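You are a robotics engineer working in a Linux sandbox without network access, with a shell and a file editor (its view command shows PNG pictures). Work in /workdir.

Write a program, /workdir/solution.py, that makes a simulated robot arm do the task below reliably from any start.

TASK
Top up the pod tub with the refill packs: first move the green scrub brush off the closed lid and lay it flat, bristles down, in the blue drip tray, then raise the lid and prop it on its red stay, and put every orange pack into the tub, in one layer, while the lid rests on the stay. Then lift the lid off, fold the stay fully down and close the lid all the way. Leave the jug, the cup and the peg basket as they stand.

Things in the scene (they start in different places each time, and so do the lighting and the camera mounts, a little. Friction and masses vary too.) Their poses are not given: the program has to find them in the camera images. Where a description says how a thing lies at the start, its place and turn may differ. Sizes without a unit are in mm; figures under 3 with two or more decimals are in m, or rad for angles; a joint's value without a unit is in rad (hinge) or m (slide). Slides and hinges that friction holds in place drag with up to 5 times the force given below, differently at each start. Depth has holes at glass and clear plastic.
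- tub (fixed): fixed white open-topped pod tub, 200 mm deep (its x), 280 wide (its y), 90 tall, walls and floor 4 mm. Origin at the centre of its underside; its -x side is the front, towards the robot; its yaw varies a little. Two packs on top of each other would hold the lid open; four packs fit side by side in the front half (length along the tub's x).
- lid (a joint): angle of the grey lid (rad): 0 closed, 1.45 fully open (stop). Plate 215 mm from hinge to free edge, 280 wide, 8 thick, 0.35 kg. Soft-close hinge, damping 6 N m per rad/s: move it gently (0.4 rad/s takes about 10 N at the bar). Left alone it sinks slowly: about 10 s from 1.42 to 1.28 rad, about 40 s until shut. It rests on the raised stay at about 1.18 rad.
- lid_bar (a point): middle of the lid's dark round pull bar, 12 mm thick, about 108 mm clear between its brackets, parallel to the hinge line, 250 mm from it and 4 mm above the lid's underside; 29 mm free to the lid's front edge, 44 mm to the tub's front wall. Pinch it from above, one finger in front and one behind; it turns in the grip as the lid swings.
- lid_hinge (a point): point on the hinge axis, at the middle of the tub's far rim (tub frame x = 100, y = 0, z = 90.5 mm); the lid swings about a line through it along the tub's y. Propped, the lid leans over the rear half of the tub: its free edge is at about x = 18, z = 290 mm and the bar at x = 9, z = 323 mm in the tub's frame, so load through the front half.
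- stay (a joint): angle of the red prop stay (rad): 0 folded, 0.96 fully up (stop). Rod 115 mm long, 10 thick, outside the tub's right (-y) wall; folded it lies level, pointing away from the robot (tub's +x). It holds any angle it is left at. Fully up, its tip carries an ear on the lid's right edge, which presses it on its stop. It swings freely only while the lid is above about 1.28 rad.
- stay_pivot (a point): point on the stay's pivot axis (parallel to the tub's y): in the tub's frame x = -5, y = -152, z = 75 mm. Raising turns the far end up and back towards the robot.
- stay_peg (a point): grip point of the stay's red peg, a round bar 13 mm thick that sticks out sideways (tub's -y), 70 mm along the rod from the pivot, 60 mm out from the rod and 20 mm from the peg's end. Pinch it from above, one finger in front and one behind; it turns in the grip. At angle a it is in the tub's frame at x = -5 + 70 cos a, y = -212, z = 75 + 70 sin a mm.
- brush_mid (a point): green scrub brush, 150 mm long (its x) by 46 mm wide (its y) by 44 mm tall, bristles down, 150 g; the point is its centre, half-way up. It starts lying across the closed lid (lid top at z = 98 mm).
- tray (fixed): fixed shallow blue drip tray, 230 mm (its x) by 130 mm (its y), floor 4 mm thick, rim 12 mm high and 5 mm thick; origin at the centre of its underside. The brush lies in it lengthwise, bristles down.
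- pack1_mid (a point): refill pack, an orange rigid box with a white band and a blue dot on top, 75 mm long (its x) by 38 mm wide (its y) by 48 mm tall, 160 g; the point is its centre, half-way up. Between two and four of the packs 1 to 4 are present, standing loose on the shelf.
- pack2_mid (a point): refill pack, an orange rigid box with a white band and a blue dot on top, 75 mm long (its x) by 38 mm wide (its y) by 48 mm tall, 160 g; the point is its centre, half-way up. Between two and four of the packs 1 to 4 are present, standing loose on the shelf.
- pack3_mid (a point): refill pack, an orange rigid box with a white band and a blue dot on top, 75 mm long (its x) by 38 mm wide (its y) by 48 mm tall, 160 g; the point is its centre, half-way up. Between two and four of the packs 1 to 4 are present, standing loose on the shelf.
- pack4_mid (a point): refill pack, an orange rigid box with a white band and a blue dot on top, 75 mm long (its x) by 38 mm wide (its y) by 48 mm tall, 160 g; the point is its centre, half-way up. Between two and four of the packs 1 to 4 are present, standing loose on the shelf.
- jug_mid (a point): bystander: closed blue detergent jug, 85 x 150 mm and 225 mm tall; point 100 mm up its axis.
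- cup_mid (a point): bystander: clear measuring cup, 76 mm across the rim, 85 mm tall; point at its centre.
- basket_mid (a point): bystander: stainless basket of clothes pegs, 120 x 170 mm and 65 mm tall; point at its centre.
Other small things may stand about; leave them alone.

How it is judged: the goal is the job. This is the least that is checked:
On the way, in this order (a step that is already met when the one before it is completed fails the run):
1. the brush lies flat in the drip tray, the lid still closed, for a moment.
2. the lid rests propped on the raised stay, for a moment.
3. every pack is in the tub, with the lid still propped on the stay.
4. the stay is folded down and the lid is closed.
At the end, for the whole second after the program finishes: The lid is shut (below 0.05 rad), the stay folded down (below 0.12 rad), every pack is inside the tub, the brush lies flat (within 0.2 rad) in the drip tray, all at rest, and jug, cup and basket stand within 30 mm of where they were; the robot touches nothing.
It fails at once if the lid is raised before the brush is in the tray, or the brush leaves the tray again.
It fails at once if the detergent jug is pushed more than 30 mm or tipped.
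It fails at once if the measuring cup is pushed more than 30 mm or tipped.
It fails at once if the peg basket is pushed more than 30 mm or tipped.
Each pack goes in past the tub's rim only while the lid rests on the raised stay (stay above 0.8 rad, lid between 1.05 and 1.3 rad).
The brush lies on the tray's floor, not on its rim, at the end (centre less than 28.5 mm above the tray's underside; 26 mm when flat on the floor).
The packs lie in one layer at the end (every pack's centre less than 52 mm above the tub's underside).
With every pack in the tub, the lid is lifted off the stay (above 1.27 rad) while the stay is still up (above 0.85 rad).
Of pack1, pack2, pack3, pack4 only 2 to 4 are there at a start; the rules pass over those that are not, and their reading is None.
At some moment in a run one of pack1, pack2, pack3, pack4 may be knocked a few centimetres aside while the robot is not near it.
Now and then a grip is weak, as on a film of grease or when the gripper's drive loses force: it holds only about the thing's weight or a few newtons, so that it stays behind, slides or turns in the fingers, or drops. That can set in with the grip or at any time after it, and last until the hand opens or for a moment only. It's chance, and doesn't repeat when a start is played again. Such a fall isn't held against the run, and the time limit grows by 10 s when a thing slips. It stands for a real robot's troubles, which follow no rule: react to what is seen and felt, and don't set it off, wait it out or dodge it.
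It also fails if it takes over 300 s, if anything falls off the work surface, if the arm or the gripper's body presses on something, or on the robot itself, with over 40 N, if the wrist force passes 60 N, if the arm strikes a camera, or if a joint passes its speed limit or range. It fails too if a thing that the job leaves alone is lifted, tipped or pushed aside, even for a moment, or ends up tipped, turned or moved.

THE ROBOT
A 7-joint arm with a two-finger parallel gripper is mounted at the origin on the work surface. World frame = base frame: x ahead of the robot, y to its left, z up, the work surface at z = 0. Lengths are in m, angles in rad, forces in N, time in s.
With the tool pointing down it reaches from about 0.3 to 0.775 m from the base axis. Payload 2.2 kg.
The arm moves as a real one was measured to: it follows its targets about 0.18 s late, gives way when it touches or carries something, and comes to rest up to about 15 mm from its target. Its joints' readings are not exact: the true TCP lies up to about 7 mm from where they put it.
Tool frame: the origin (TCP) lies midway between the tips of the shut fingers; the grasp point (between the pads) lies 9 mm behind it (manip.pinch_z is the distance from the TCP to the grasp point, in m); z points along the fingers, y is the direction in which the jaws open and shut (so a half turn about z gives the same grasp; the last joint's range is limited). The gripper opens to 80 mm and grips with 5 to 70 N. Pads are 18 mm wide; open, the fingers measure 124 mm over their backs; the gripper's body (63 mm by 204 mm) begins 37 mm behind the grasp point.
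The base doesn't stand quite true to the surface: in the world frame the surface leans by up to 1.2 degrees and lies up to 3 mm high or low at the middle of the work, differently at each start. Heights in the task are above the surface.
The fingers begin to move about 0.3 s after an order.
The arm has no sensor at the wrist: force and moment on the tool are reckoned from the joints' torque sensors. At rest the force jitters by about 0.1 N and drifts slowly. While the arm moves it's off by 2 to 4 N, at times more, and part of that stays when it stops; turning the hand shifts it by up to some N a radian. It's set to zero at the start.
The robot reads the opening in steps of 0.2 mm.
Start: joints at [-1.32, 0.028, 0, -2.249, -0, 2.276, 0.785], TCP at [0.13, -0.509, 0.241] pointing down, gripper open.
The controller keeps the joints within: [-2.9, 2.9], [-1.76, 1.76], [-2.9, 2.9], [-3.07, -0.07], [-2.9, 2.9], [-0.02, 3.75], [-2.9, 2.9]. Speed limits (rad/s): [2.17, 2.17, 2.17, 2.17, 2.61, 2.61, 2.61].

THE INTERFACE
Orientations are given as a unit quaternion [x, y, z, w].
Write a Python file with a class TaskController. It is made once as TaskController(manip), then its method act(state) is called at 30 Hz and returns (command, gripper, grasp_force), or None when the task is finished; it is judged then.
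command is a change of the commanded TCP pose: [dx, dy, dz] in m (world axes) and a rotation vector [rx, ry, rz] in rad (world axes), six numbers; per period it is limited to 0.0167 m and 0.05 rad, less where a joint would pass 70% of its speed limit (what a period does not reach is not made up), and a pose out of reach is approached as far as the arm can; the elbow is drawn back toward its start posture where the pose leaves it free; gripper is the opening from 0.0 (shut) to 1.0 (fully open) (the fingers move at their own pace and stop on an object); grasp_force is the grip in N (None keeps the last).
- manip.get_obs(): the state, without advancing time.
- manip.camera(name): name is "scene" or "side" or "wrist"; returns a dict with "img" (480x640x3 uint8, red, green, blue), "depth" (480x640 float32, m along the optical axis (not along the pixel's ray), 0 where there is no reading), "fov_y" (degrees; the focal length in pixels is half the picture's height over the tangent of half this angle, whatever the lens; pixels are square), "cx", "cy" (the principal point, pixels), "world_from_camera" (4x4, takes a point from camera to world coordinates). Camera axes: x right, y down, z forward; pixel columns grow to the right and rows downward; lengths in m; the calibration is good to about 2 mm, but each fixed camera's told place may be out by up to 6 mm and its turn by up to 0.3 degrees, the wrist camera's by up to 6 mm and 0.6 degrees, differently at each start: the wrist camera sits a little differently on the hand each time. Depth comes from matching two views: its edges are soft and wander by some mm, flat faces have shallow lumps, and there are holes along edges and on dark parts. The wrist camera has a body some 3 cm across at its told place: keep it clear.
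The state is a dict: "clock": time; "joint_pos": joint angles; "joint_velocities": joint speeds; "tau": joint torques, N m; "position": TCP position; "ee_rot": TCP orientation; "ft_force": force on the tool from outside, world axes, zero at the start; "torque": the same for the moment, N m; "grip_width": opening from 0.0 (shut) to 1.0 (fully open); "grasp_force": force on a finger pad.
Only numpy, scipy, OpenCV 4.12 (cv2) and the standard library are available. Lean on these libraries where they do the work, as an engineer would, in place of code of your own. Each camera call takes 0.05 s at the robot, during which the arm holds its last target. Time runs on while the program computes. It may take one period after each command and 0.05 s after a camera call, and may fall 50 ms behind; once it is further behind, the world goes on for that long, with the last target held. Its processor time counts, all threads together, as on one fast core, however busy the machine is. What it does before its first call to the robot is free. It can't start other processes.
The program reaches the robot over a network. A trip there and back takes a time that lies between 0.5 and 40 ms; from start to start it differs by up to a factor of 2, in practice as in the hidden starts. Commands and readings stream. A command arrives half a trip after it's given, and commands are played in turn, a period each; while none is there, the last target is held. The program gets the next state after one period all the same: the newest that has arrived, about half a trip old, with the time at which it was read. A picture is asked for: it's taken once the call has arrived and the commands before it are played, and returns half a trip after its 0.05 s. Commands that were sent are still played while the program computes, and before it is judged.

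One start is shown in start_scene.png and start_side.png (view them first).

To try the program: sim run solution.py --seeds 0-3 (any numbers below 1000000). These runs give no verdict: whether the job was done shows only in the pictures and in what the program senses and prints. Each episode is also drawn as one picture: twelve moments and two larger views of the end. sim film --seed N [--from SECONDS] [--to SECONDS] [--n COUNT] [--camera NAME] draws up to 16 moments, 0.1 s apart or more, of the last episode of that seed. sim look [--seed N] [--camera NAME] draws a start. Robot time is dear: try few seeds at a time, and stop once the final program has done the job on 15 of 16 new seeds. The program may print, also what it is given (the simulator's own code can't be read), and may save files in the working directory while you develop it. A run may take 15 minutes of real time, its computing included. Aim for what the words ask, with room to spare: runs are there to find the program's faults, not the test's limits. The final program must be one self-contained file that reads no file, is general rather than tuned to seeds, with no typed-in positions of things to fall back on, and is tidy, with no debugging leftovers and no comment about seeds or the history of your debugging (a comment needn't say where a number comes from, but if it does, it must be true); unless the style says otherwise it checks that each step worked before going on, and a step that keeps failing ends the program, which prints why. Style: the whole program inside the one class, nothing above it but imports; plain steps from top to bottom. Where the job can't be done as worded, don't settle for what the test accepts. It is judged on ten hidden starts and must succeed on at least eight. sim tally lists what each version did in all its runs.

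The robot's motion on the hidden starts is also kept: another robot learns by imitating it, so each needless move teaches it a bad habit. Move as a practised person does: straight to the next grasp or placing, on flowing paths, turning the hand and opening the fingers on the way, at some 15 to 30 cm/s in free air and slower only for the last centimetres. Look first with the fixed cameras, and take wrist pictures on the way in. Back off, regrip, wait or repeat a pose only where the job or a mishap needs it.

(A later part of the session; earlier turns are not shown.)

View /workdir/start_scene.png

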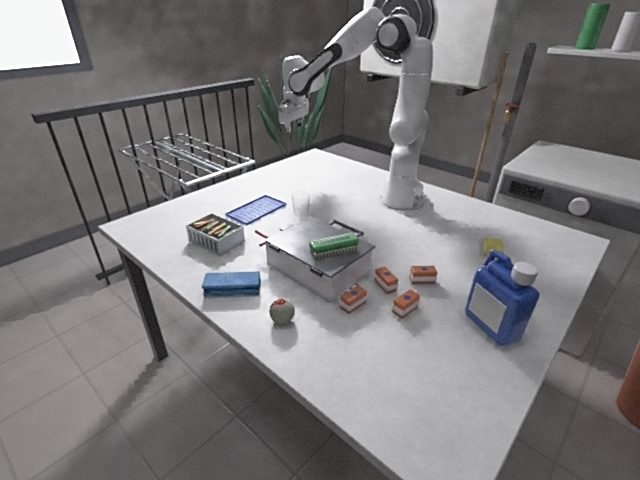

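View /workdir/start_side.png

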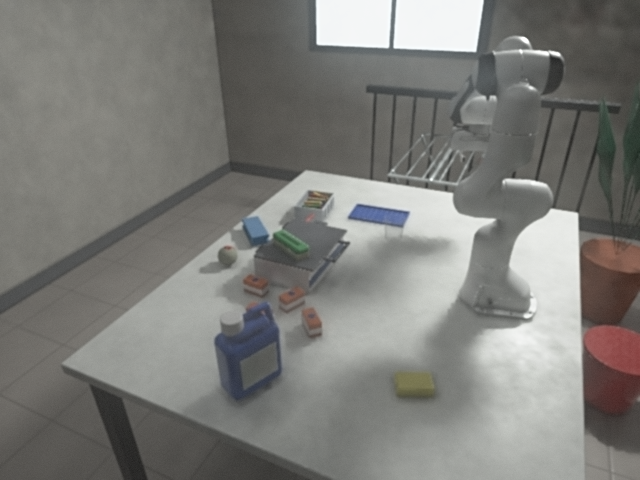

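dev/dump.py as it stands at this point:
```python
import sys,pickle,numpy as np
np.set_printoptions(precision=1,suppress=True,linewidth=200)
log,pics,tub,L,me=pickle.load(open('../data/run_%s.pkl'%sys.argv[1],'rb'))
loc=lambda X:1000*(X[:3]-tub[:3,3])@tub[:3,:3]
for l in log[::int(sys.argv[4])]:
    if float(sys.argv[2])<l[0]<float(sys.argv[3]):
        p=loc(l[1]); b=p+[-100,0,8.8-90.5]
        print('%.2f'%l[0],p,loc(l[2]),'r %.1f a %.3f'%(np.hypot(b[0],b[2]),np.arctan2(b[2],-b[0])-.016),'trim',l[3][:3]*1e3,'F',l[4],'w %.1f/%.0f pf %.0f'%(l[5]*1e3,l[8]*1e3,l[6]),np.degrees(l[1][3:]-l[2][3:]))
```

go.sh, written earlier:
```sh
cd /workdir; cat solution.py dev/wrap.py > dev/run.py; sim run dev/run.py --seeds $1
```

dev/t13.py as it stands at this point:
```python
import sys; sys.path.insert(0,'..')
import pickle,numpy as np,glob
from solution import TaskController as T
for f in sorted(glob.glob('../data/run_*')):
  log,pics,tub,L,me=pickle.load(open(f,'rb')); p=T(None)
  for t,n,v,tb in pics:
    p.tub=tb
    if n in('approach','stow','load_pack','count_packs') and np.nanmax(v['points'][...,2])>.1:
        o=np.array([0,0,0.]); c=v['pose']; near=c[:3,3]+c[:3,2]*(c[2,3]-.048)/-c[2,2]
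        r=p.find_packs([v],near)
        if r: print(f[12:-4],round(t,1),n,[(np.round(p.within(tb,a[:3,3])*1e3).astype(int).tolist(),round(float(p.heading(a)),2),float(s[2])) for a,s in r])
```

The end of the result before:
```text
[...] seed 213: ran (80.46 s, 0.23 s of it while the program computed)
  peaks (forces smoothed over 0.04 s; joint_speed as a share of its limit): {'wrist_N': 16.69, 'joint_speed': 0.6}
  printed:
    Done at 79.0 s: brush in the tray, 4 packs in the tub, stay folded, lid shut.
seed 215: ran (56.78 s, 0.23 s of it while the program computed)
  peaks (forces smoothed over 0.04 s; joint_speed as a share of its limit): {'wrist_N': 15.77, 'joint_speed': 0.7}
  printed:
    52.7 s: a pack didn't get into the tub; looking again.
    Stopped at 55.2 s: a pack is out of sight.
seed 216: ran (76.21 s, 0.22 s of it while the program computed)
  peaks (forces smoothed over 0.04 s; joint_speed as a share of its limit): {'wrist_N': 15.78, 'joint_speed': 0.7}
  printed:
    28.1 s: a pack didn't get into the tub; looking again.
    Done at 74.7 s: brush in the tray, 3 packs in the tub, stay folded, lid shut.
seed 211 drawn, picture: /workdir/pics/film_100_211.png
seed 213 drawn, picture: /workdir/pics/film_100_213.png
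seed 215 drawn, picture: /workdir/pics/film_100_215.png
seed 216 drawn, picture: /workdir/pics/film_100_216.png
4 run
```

```bash
cd /workdir; sim film --seed 215 --from 49.5 --to 55.5 --n 16 --camera wrist
```

View /workdir/pics/film_100_215.png

```text
picture: /workdir/pics/part_10_215.png
```

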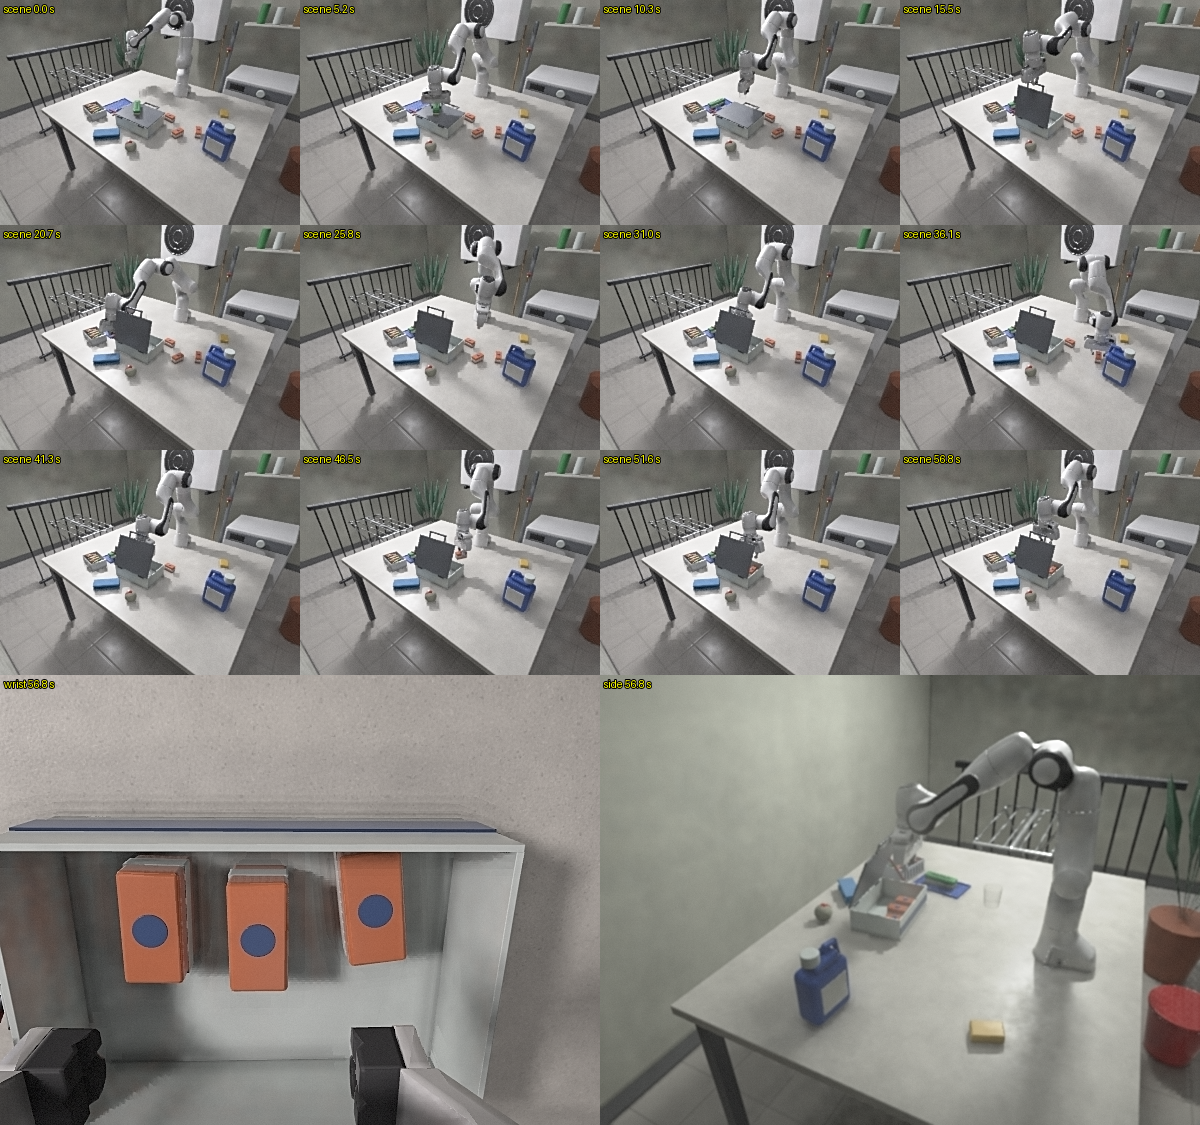

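View /workdir/pics/part_10_215.png

```bash
cd /workdir; cat >> dev/wrap.py <<'E'
    def count_packs(s):
        for v in s.views: s.fixed.append((s.clock,v,s.tub.copy(),s.bystanders))
        r=[(s.T(t[:3,3]).tolist(),float(z[2])) for t,z in s.find_packs(s.views)]
        yield from super().count_packs(); s.say('count',s.pack_count,len(s.loose),len(s.stowed),r)
E
sed -i "s/s.log=\[\];/s.log=[]; s.fixed=[];/; s|^\(            \)pickle.dump((s.log|\1pickle.dump(s.fixed,open('/workdir/data/fix_%s.pkl'%n,'wb')); pickle.dump((s.log|" dev/wrap.py; sh dev/go.sh 215 | grep -vE 'lid|peg|swing'
```

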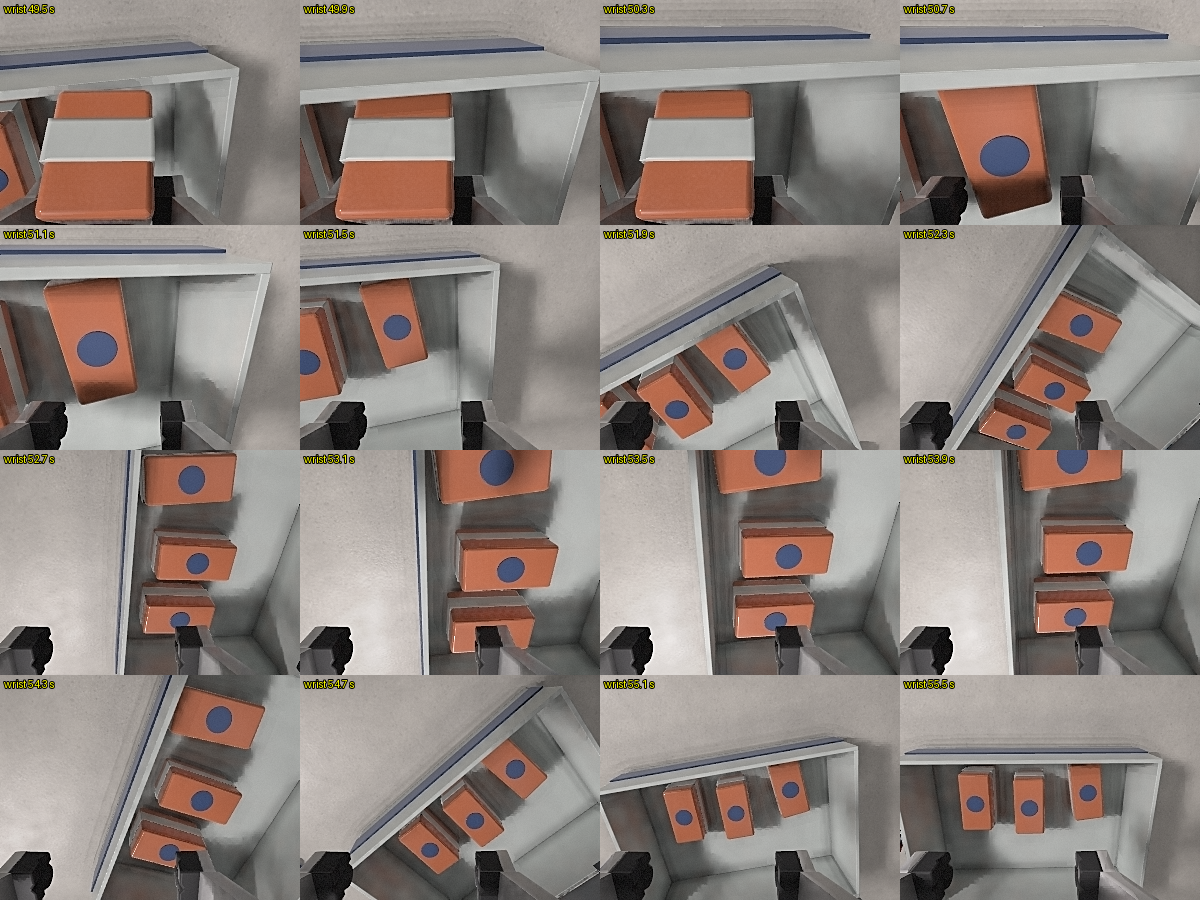

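```text
seed 215: ran (73.37 s, 0.44 s of it while the program computed)
  peaks (forces smoothed over 0.04 s; joint_speed as a share of its limit): {'wrist_N': 15.79, 'joint_speed': 0.71}
  printed:
    3.6 tub moved [  4.1 -12.8  10.1] -0.014
    5.3 take True [-22.8 -35.1 123. ] [0.71 0.   0.  ] err [ 3.8  0.1 -3. ] [ 0.001  0.004 -0.003] w 45.6
    8.1 set True [ -97.9 -322.9   24.8] [-0.14  0.    0.  ] err [ 2.2 -1.3  3.6] dF [-1.7  1.2 -0.3]
    10.6 tub moved [-2.4  3.5  1.5] 0.024
    12.1 take True [-150.    -0.    81.5] [-1.5  0.   0. ] err [-1.1  0.3  0.5] [-0.009 -0.002  0.003] w 11.2
    20.0 take True [  64.5 -212.    69.2] [-1.5  0.   0.2] err [-0.9 -0.2  0.2] [-0.003  0.01  -0.003] w 12.4
    22.6 count 3 3 0 [([-129.6, 391.4, 47.8], 0.048), ([-42.8, 283.7, 44.6], 0.048), ([-171.3, 155.4, 47.4], 0.048)]
    26.5   packs [([-45.8, 282.6, 46.0], -0.37, 0.048)] near [-42.8 283.7  44.6]
    28.0 take True [-45.8 282.6  32. ] [2.85 0.12 0.  ] err [ 1.9  1.  -0. ] [0.004 0.005 0.003] w 37.6
    32.3 set True [-40.  -63.   42.7] [3.22 0.17 0.21] err [2.3 0.6 2.4] dF [-3.9 -0.8  2. ]
    32.9   packs [([-39.9, -64.2, 51.3], -0.01, 0.048)] near [-40.  -63.   42.7]
    32.9 count 3 2 1 [([-131.4, 390.4, 47.0], 0.048), ([-168.5, 156.8, 46.3], 0.048)]
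    35.2   packs [([-132.9, 389.3, 45.7], 0.36, 0.048)] near [-131.4  390.4   47. ]
    36.8 take True [-132.9  389.3   31.7] [3.57 0.12 0.  ] err [1.3 0.6 0.5] [-0.001  0.003  0.004] w 37.6
    40.5 set True [-33.4   0.   38.2] [3.22 0.12 0.  ] err [3.7 0.9 2.7] dF [-0.6 -0.8 -0.5]
    41.2   packs [([-32.8, 0.0, 51.1], -0.01, 0.048)] near [-33.4   0.   38.2]
    41.2 count 3 1 2 [([-169.4, 154.4, 44.4], 0.048)]
    43.1   packs [([-175.0, 155.9, 45.3], -1.72, 0.048)] near [-169.4  154.4   44.4]
    44.6 take True [-175.   155.9   26.5] [ 1.5   0.12 -0.4 ] err [ 2.9  1.7 -5.3] [-0.004  0.007 -0.004] w 46.1
    47.7 set False [-44.7  83.9  48.8] [ 3.22  0.12 -0.21] err [-35.9   9.3  58.6] dF [ 1.6  3.4 18.2]
    47.7 s: a pack didn't get into the tub; looking again.
    49.8 count 3 0 3 [([-32.9, 11.6, 50.8], 0.048)]
    55.5 take True [  6.9  -0.  313.1] [-1.5  0.   0. ] err [0.2 0.1 0.9] [-0.007 -0.001  0.   ] w 11.2
    60.7 take True [  33.9 -212.   124.5] [-1.5  0.   0.2] err [ 0.2 -0.1  0.7] [-0.001  0.007  0.003] w 12.4
    67.0 take True [ 29.5   0.  321.6] [-1.5  0.   0. ] err [-1.8 -1.4  0.8] [ 0.    -0.01   0.001] w 11.2
    file 6118_325
seed 215 drawn, picture: /workdir/pics/film_101_215.png
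1 run
```

```bash
cd /workdir; sim film --seed 215 --from 44.2 --to 48.4 --n 16 --camera wrist; cd dev; python3 dump.py 6118_325 44.2 48 4 | sed 's/r [0-9. ]*a [-0-9.]* trim \[[^]]*\]//'; cp ../pics/part_11_215.png w.png
```

View /workdir/dev/w.png

```text
picture: /workdir/pics/part_11_215.png
44.33 [-172.7  154.7   20.5] [-175.   155.9   26.5]  F [-1.9 -9.4 -0.5] w 59.9/0 pf 0 [-0.5  0.9 -0. ]
44.47 [-171.7  156.2   21.2] [-175.   155.9   26.5]  F [-2.7 -8.9  1.3] w 56.7/0 pf 0 [-0.4  0.7 -0.3]
44.60 [-171.9  157.3   21.2] [-175.   155.9   26.5]  F [-2.1 -8.2  2.3] w 46.1/0 pf 37 [-0.2  0.5 -0.2]
44.73 [-172.   157.3   21.1] [-183.   159.4   46.5]  F [-2.1 -8.4  2.8] w 46.1/0 pf 37 [-0.2  0.3 -0.1]
44.87 [-171.9  157.4   21.4] [-191.1  163.    66.5]  F [-1.1 -8.4 -0.2] w 46.1/0 pf 37 [-0.3 -0.  -0. ]
45.00 [-171.5  158.2   24.2] [-197.1  165.6   81.4]  F [ 0.6 -9.2 -1.1] w 46.1/0 pf 37 [-0.2 -0.1 -0.1]
45.13 [-174.2  161.2   35.2] [-197.1  165.6   81.4]  F [-2.5 -6.5 -3.1] w 46.1/0 pf 37 [-0.1 -0.2 -0.3]
45.27 [-179.   166.6   55.1] [-195.   164.5   97. ]  F [-1.8 -7.8 -1.3] w 46.1/0 pf 37 [-7.8 -0.3 -1.3]
45.40 [-185.2  170.    75.2] [-185.9  159.6  114.6]  F [-0.7 -4.7 -1.4] w 46.1/0 pf 37 [-17.6  -0.3  -2.7]
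45.53 [-191.5  170.4   87.8] [-172.4  152.3  127. ]  F [-2.  -6.7 -4.1] w 46.1/0 pf 37 [-25.   -0.3  -3.3]
45.67 [-192.2  167.    97.8] [-156.9  144.   135.5]  F [-1.  -7.5 -4. ] w 46.1/0 pf 37 [-29.7  -0.1  -3.2]
45.80 [-186.5  161.8  107.8] [-140.5  135.3  141.5]  F [ 0.3 -7.7 -3.6] w 46.1/0 pf 37 [-34.6  -0.6  -3.3]
45.93 [-178.5  156.8  115.9] [-123.6  126.2  145.6]  F [-0.9 -6.7 -0.7] w 46.1/0 pf 37 [-40.3  -1.2  -3.7]
46.07 [-171.5  153.2  121.1] [-106.4  117.   148.6]  F [-0.8 -6.3  0.7] w 46.1/0 pf 37 [-46.3  -1.7  -4.2]
46.20 [-165.7  150.7  124.1] [-88.9 107.6 150.5]  F [-0.4 -7.2 -2.5] w 46.1/0 pf 37 [-52.6  -2.1  -4.7]
46.33 [-160.4  148.4  126.3] [-71.3  98.2 151.7]  F [ 0.5 -7.7 -1.3] w 46.1/0 pf 37 [-59.2  -2.6  -5.2]
46.47 [-155.9  145.4  128.4] [-53.6  88.7 152.2]  F [ 0.6 -6.  -1.4] w 46.1/0 pf 37 [-65.7  -3.   -6. ]
46.60 [-152.9  140.9  130.1] [-44.7  83.9 141.3]  F [ 2.2 -6.6 -3.4] w 46.1/0 pf 37 [-66.4  -3.   -6.5]
46.73 [-149.7  135.2  131.6] [-44.7  83.9 119.3]  F [ 0.2 -6.2 -0.4] w 46.1/0 pf 37 [-60.8  -2.1  -6.4]
46.87 [-144.9  129.7  134.2] [-44.7  83.9  97.3]  F [ 1.3 -7.  -0.8] w 46.1/0 pf 37 [-53.9  -0.8  -5.7]
47.08 [-135.   121.1  140.4] [-44.7  83.9  74.4]  F [ 3.4 -5.  -2.1] w 46.1/0 pf 37 [-43.5   0.7  -4.5]
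47.22 [-130.1  117.7  141.8] [-44.7  83.9  64. ]  F [ 2.9 -5.3 -0.2] w 46.1/0 pf 37 [-38.7   1.2  -3.9]
47.35 [-122.1  113.4  139.1] [-44.7  83.9  53.9]  F [ 1.3 -4.8  0.2] w 46.1/0 pf 37 [-32.3   1.4  -3. ]
47.48 [-109.4  106.8  130.8] [-44.7  83.9  48.8]  F [ 2.3 -5.8  0.3] w 46.1/0 pf 37 [-25.    1.4  -2. ]
47.62 [-92.6  99.8 114.9] [-44.7  83.9  48.8]  F [ 3.9 -5.4 -1.1] w 46.1/0 pf 37 [-17.1   0.9  -1.2]
47.75 [-63.6  92.4 102.4] [-79.8  95.9 107.4]  F [ 5.1 -5.2 12.8] w 38.6/50 pf 43 [4.4 0.5 0.4]
47.88 [-47.6  86.7  81.1] [-79.8  95.9 107.4]  F [ 8.1 -5.4 -1.8] w 37.6/50 pf 45 [ 7.1 -0.4  0.1]
```

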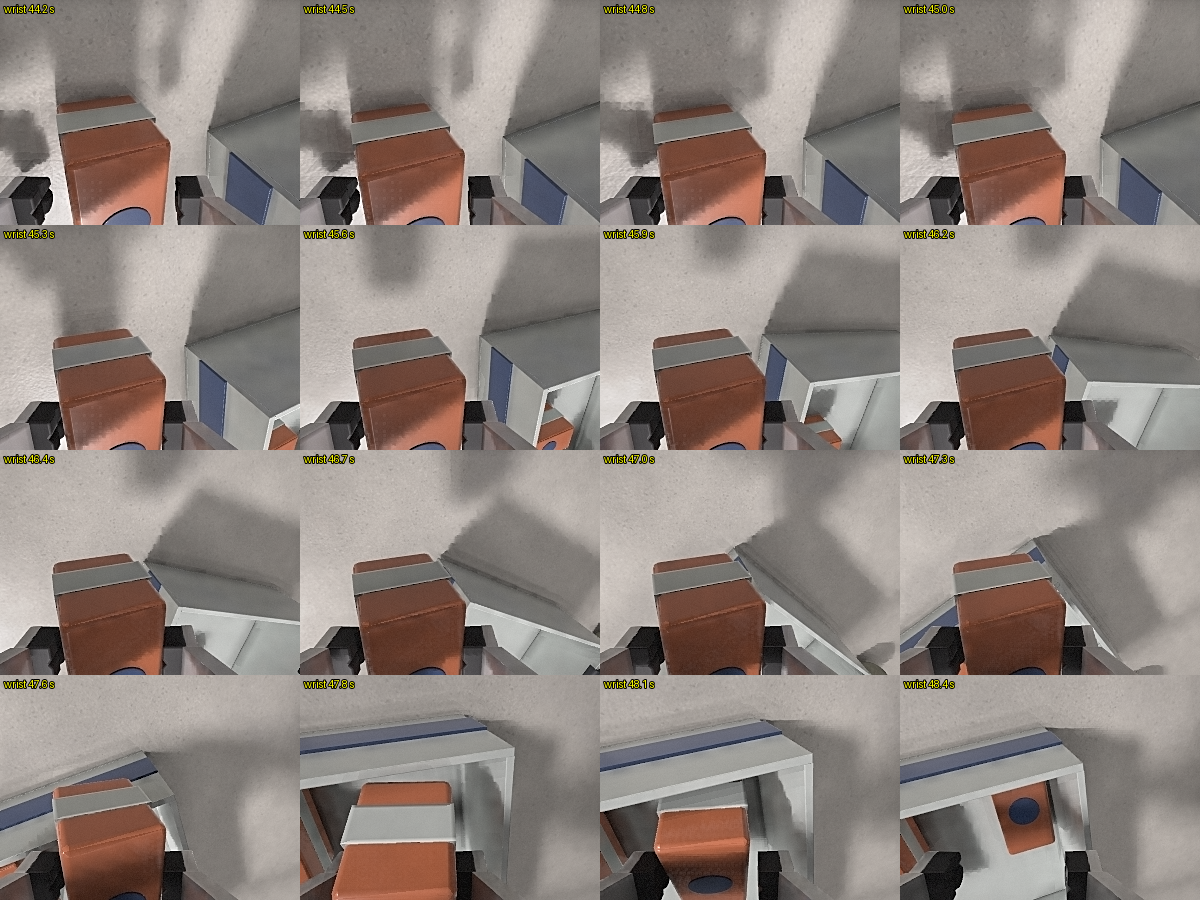

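```bash
cd /workdir/dev; cat > t16.py <<'E'
import sys,pickle,numpy as np,glob
sys.path.insert(0,'..')
np.set_printoptions(precision=2,suppress=True,linewidth=200)
log=pickle.load(open('../data/run_6118_325.pkl','rb'))[0]
for a,b in list(zip(log,log[1:]))[::3]:
    if 45<a[0]<48: print('%.2f'%a[0],np.array(a[7]),(np.array(b[7])-a[7])/(b[0]-a[0]),a[1][3:],(a[10]-a[3]-a[9]))
for f in sorted(glob.glob('../data/run_*')):
    log=pickle.load(open(f,'rb'))[0]
    if len(log[0])>10:
        B=np.array([l[10]-l[3]-l[9] for l in log]); t=np.array([l[0] for l in log]); m=np.abs(B[:,3:]).max(1)
        print(f,[(int(s),round(m[(t>=s)&(t<s+2)].max(),2)) for s in range(2,int(t[-1]),2) if m[(t>=s)&(t<s+2)].max()>.12])
E
python3 t16.py | sed 's/np.float64//g'
```

```text
45.07 [ 0.6   0.41 -0.31 -2.43 -1.55  3.01  1.13] [-0.06 -0.35  0.13 -0.25  0.44 -0.15 -0.47] [ 1.5   0.11 -0.4 ] [ 0.    0.   -0.   -0.01 -0.01  0.  ]
45.17 [ 0.6   0.36 -0.29 -2.46 -1.5   2.99  1.07] [-0.05 -0.55  0.18 -0.36  0.72 -0.23 -0.71] [ 1.5   0.11 -0.41] [ 0.    0.   -0.   -0.01 -0.01 -0.  ]
45.27 [ 0.59  0.31 -0.27 -2.5  -1.42  2.97  1.  ] [-0.04 -0.62  0.18 -0.39  0.73 -0.26 -0.73] [ 1.49  0.11 -0.41] [ 0.    0.   -0.   -0.01 -0.01 -0.  ]
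45.37 [ 0.59  0.25 -0.26 -2.54 -1.35  2.94  0.93] [-0.05 -0.53  0.13 -0.33  0.49 -0.18 -0.57] [ 1.49  0.11 -0.41] [ 0.   -0.   -0.   -0.01  0.01 -0.01]
45.47 [ 0.58  0.2  -0.25 -2.57 -1.31  2.93  0.87] [-0.11 -0.37  0.09 -0.27  0.32  0.   -0.7 ] [ 1.51  0.11 -0.41] [-0.   -0.   -0.   -0.01  0.01 -0.  ]
45.57 [ 0.57  0.16 -0.24 -2.59 -1.28  2.94  0.79] [-0.2  -0.28  0.06 -0.21  0.52  0.17 -1.26] [ 1.55  0.11 -0.4 ] [-0.   -0.    0.    0.01  0.01 -0.  ]
45.67 [ 0.54  0.14 -0.23 -2.61 -1.22  2.96  0.65] [-0.26 -0.21  0.04 -0.15  0.77  0.27 -1.56] [ 1.62  0.11 -0.39] [-0.   -0.01  0.    0.03  0.01  0.  ]
45.77 [ 0.52  0.12 -0.23 -2.63 -1.13  2.99  0.49] [-0.28 -0.15  0.07 -0.11  0.95  0.27 -1.62] [ 1.67  0.11 -0.37] [ 0.   -0.01  0.    0.08  0.01  0.01]
45.87 [ 0.49  0.11 -0.22 -2.64 -1.03  3.01  0.33] [-0.27 -0.09  0.13 -0.08  1.08  0.23 -1.65] [ 1.73  0.1  -0.36] [ 0.01 -0.01  0.01  0.15  0.01  0.01]
45.97 [ 0.46  0.1  -0.2  -2.64 -0.92  3.03  0.16] [-0.27 -0.05  0.21 -0.07  1.2   0.17 -1.66] [ 1.78  0.09 -0.36] [ 0.01 -0.01  0.01  0.24  0.01  0.02]
46.07 [ 0.44  0.1  -0.18 -2.65 -0.8   3.05 -0.01] [-0.28 -0.02  0.3  -0.06  1.29  0.12 -1.67] [ 1.82  0.09 -0.35] [ 0.02 -0.02  0.01  0.33  0.02  0.03]
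46.17 [ 0.41  0.09 -0.15 -2.66 -0.67  3.06 -0.17] [-0.32 -0.01  0.39 -0.04  1.37  0.07 -1.67] [ 1.86  0.08 -0.34] [ 0.03 -0.02  0.02  0.44  0.02  0.04]
46.27 [ 0.37  0.09 -0.1  -2.66 -0.53  3.06 -0.34] [-0.37 -0.    0.48 -0.02  1.42  0.02 -1.68] [ 1.9   0.07 -0.33] [ 0.04 -0.03  0.02  0.54  0.03  0.05]
46.37 [ 0.34  0.09 -0.05 -2.66 -0.38  3.06 -0.51] [-0.42 -0.    0.54  0.    1.43 -0.   -1.7 ] [ 1.94  0.07 -0.33] [ 0.05 -0.03  0.02  0.64  0.03  0.06]
46.47 [ 0.29  0.09  0.   -2.66 -0.24  3.06 -0.68] [-0.44 -0.01  0.55 -0.    1.37 -0.   -1.71] [ 1.99  0.06 -0.32] [ 0.06 -0.03  0.02  0.74  0.04  0.07]
46.57 [ 0.25  0.09  0.05 -2.66 -0.11  3.06 -0.85] [-0.42 -0.01  0.49  0.    1.18 -0.   -1.72] [ 2.04  0.06 -0.32] [ 0.07 -0.04  0.02  0.83  0.04  0.08]
46.67 [ 0.21  0.09  0.1  -2.66 -0.    3.06 -1.02] [-0.38 -0.    0.4   0.05  0.95 -0.06 -1.7 ] [ 2.1   0.07 -0.32] [ 0.08 -0.04  0.02  0.88  0.04  0.09]
46.77 [ 0.17  0.09  0.14 -2.65  0.09  3.05 -1.19] [-0.34 -0.    0.32  0.12  0.76 -0.18 -1.68] [ 2.18  0.08 -0.32] [ 0.08 -0.04  0.01  0.87  0.03  0.09]
46.87 [ 0.14  0.09  0.17 -2.64  0.16  3.03 -1.36] [-0.3  -0.    0.25  0.17  0.61 -0.25 -1.65] [ 2.28  0.1  -0.31] [ 0.07 -0.03 -0.01  0.79  0.02  0.08]
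47.05 [ 0.09  0.09  0.2  -2.6   0.25  2.98 -1.63] [-0.2   0.01  0.11  0.16  0.29 -0.22 -0.9 ] [ 2.44  0.13 -0.29] [ 0.07 -0.03 -0.03  0.67  0.01  0.07]
47.15 [ 0.07  0.09  0.22 -2.59  0.28  2.96 -1.71] [-0.19  0.06  0.12  0.16  0.23 -0.21 -0.94] [ 2.49  0.13 -0.28] [ 0.06 -0.02 -0.04  0.56 -0.01  0.06]
47.25 [ 0.05  0.1   0.23 -2.57  0.3   2.94 -1.81] [-0.24  0.17  0.12  0.26  0.21 -0.27 -1.12] [ 2.57  0.14 -0.28] [ 0.05 -0.02 -0.05  0.44 -0.02  0.05]
47.35 [ 0.02  0.12  0.24 -2.54  0.32  2.91 -1.93] [-0.28  0.31  0.1   0.37  0.08 -0.29 -1.16] [ 2.65  0.14 -0.26] [ 0.04 -0.01 -0.05  0.32 -0.02  0.04]
47.45 [-0.    0.16  0.25 -2.5   0.32  2.88 -2.04] [-0.29  0.46  0.08  0.48 -0.   -0.29 -1.18] [ 2.75  0.14 -0.25] [ 0.03 -0.01 -0.04  0.19 -0.02  0.02]
47.55 [-0.03  0.21  0.26 -2.45  0.32  2.85 -2.16] [-0.27  0.63  0.05  0.6  -0.02 -0.29 -1.25] [ 2.85  0.14 -0.24] [ 0.01 -0.   -0.02  0.06 -0.01  0.01]
47.65 [-0.06  0.28  0.26 -2.38  0.31  2.82 -2.29] [-0.25  0.7   0.02  0.81 -0.32 -0.25 -1.17] [ 2.96  0.13 -0.23] [-0.    0.   -0.   -0.01 -0.01  0.  ]
47.75 [-0.08  0.35  0.26 -2.3   0.27  2.79 -2.4 ] [-0.19  0.78 -0.    0.88 -0.35 -0.34 -0.82] [ 3.07  0.14 -0.22] [-0.02  0.    0.02 -0.09 -0.   -0.  ]
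47.85 [-0.1   0.42  0.26 -2.22  0.25  2.77 -2.45] [-0.08  0.48 -0.    0.22  0.    0.03 -0.02] [ 3.12  0.14 -0.22] [-0.    0.   -0.   -0.01 -0.01  0.  ]
47.95 [-0.1   0.45  0.26 -2.22  0.26  2.78 -2.44] [ 0.03 -0.09  0.03 -0.21  0.18  0.18  0.34] [ 3.1   0.12 -0.23] [-0.    0.   -0.   -0.01 -0.01  0.  ]
../data/run_5660_-881.pkl []
../data/run_5782_192.pkl []
../data/run_5836_-267.pkl [(48, (0.17)), (50, (0.12)), (52, (0.18))]
../data/run_5918_330.pkl []
../data/run_5981_722.pkl []
../data/run_6032_-619.pkl [(52, (0.36)), (60, (0.27)), (62, (0.21))]
../data/run_6039_519.pkl [(50, (0.37)), (54, (0.47)), (56, (0.17))]
../data/run_6082_483.pkl []
../data/run_6091_678.pkl []
../data/run_6118_325.pkl [(42, (0.24)), (44, (0.24)), (46, (0.89))]
../data/run_6165_366.pkl []
```

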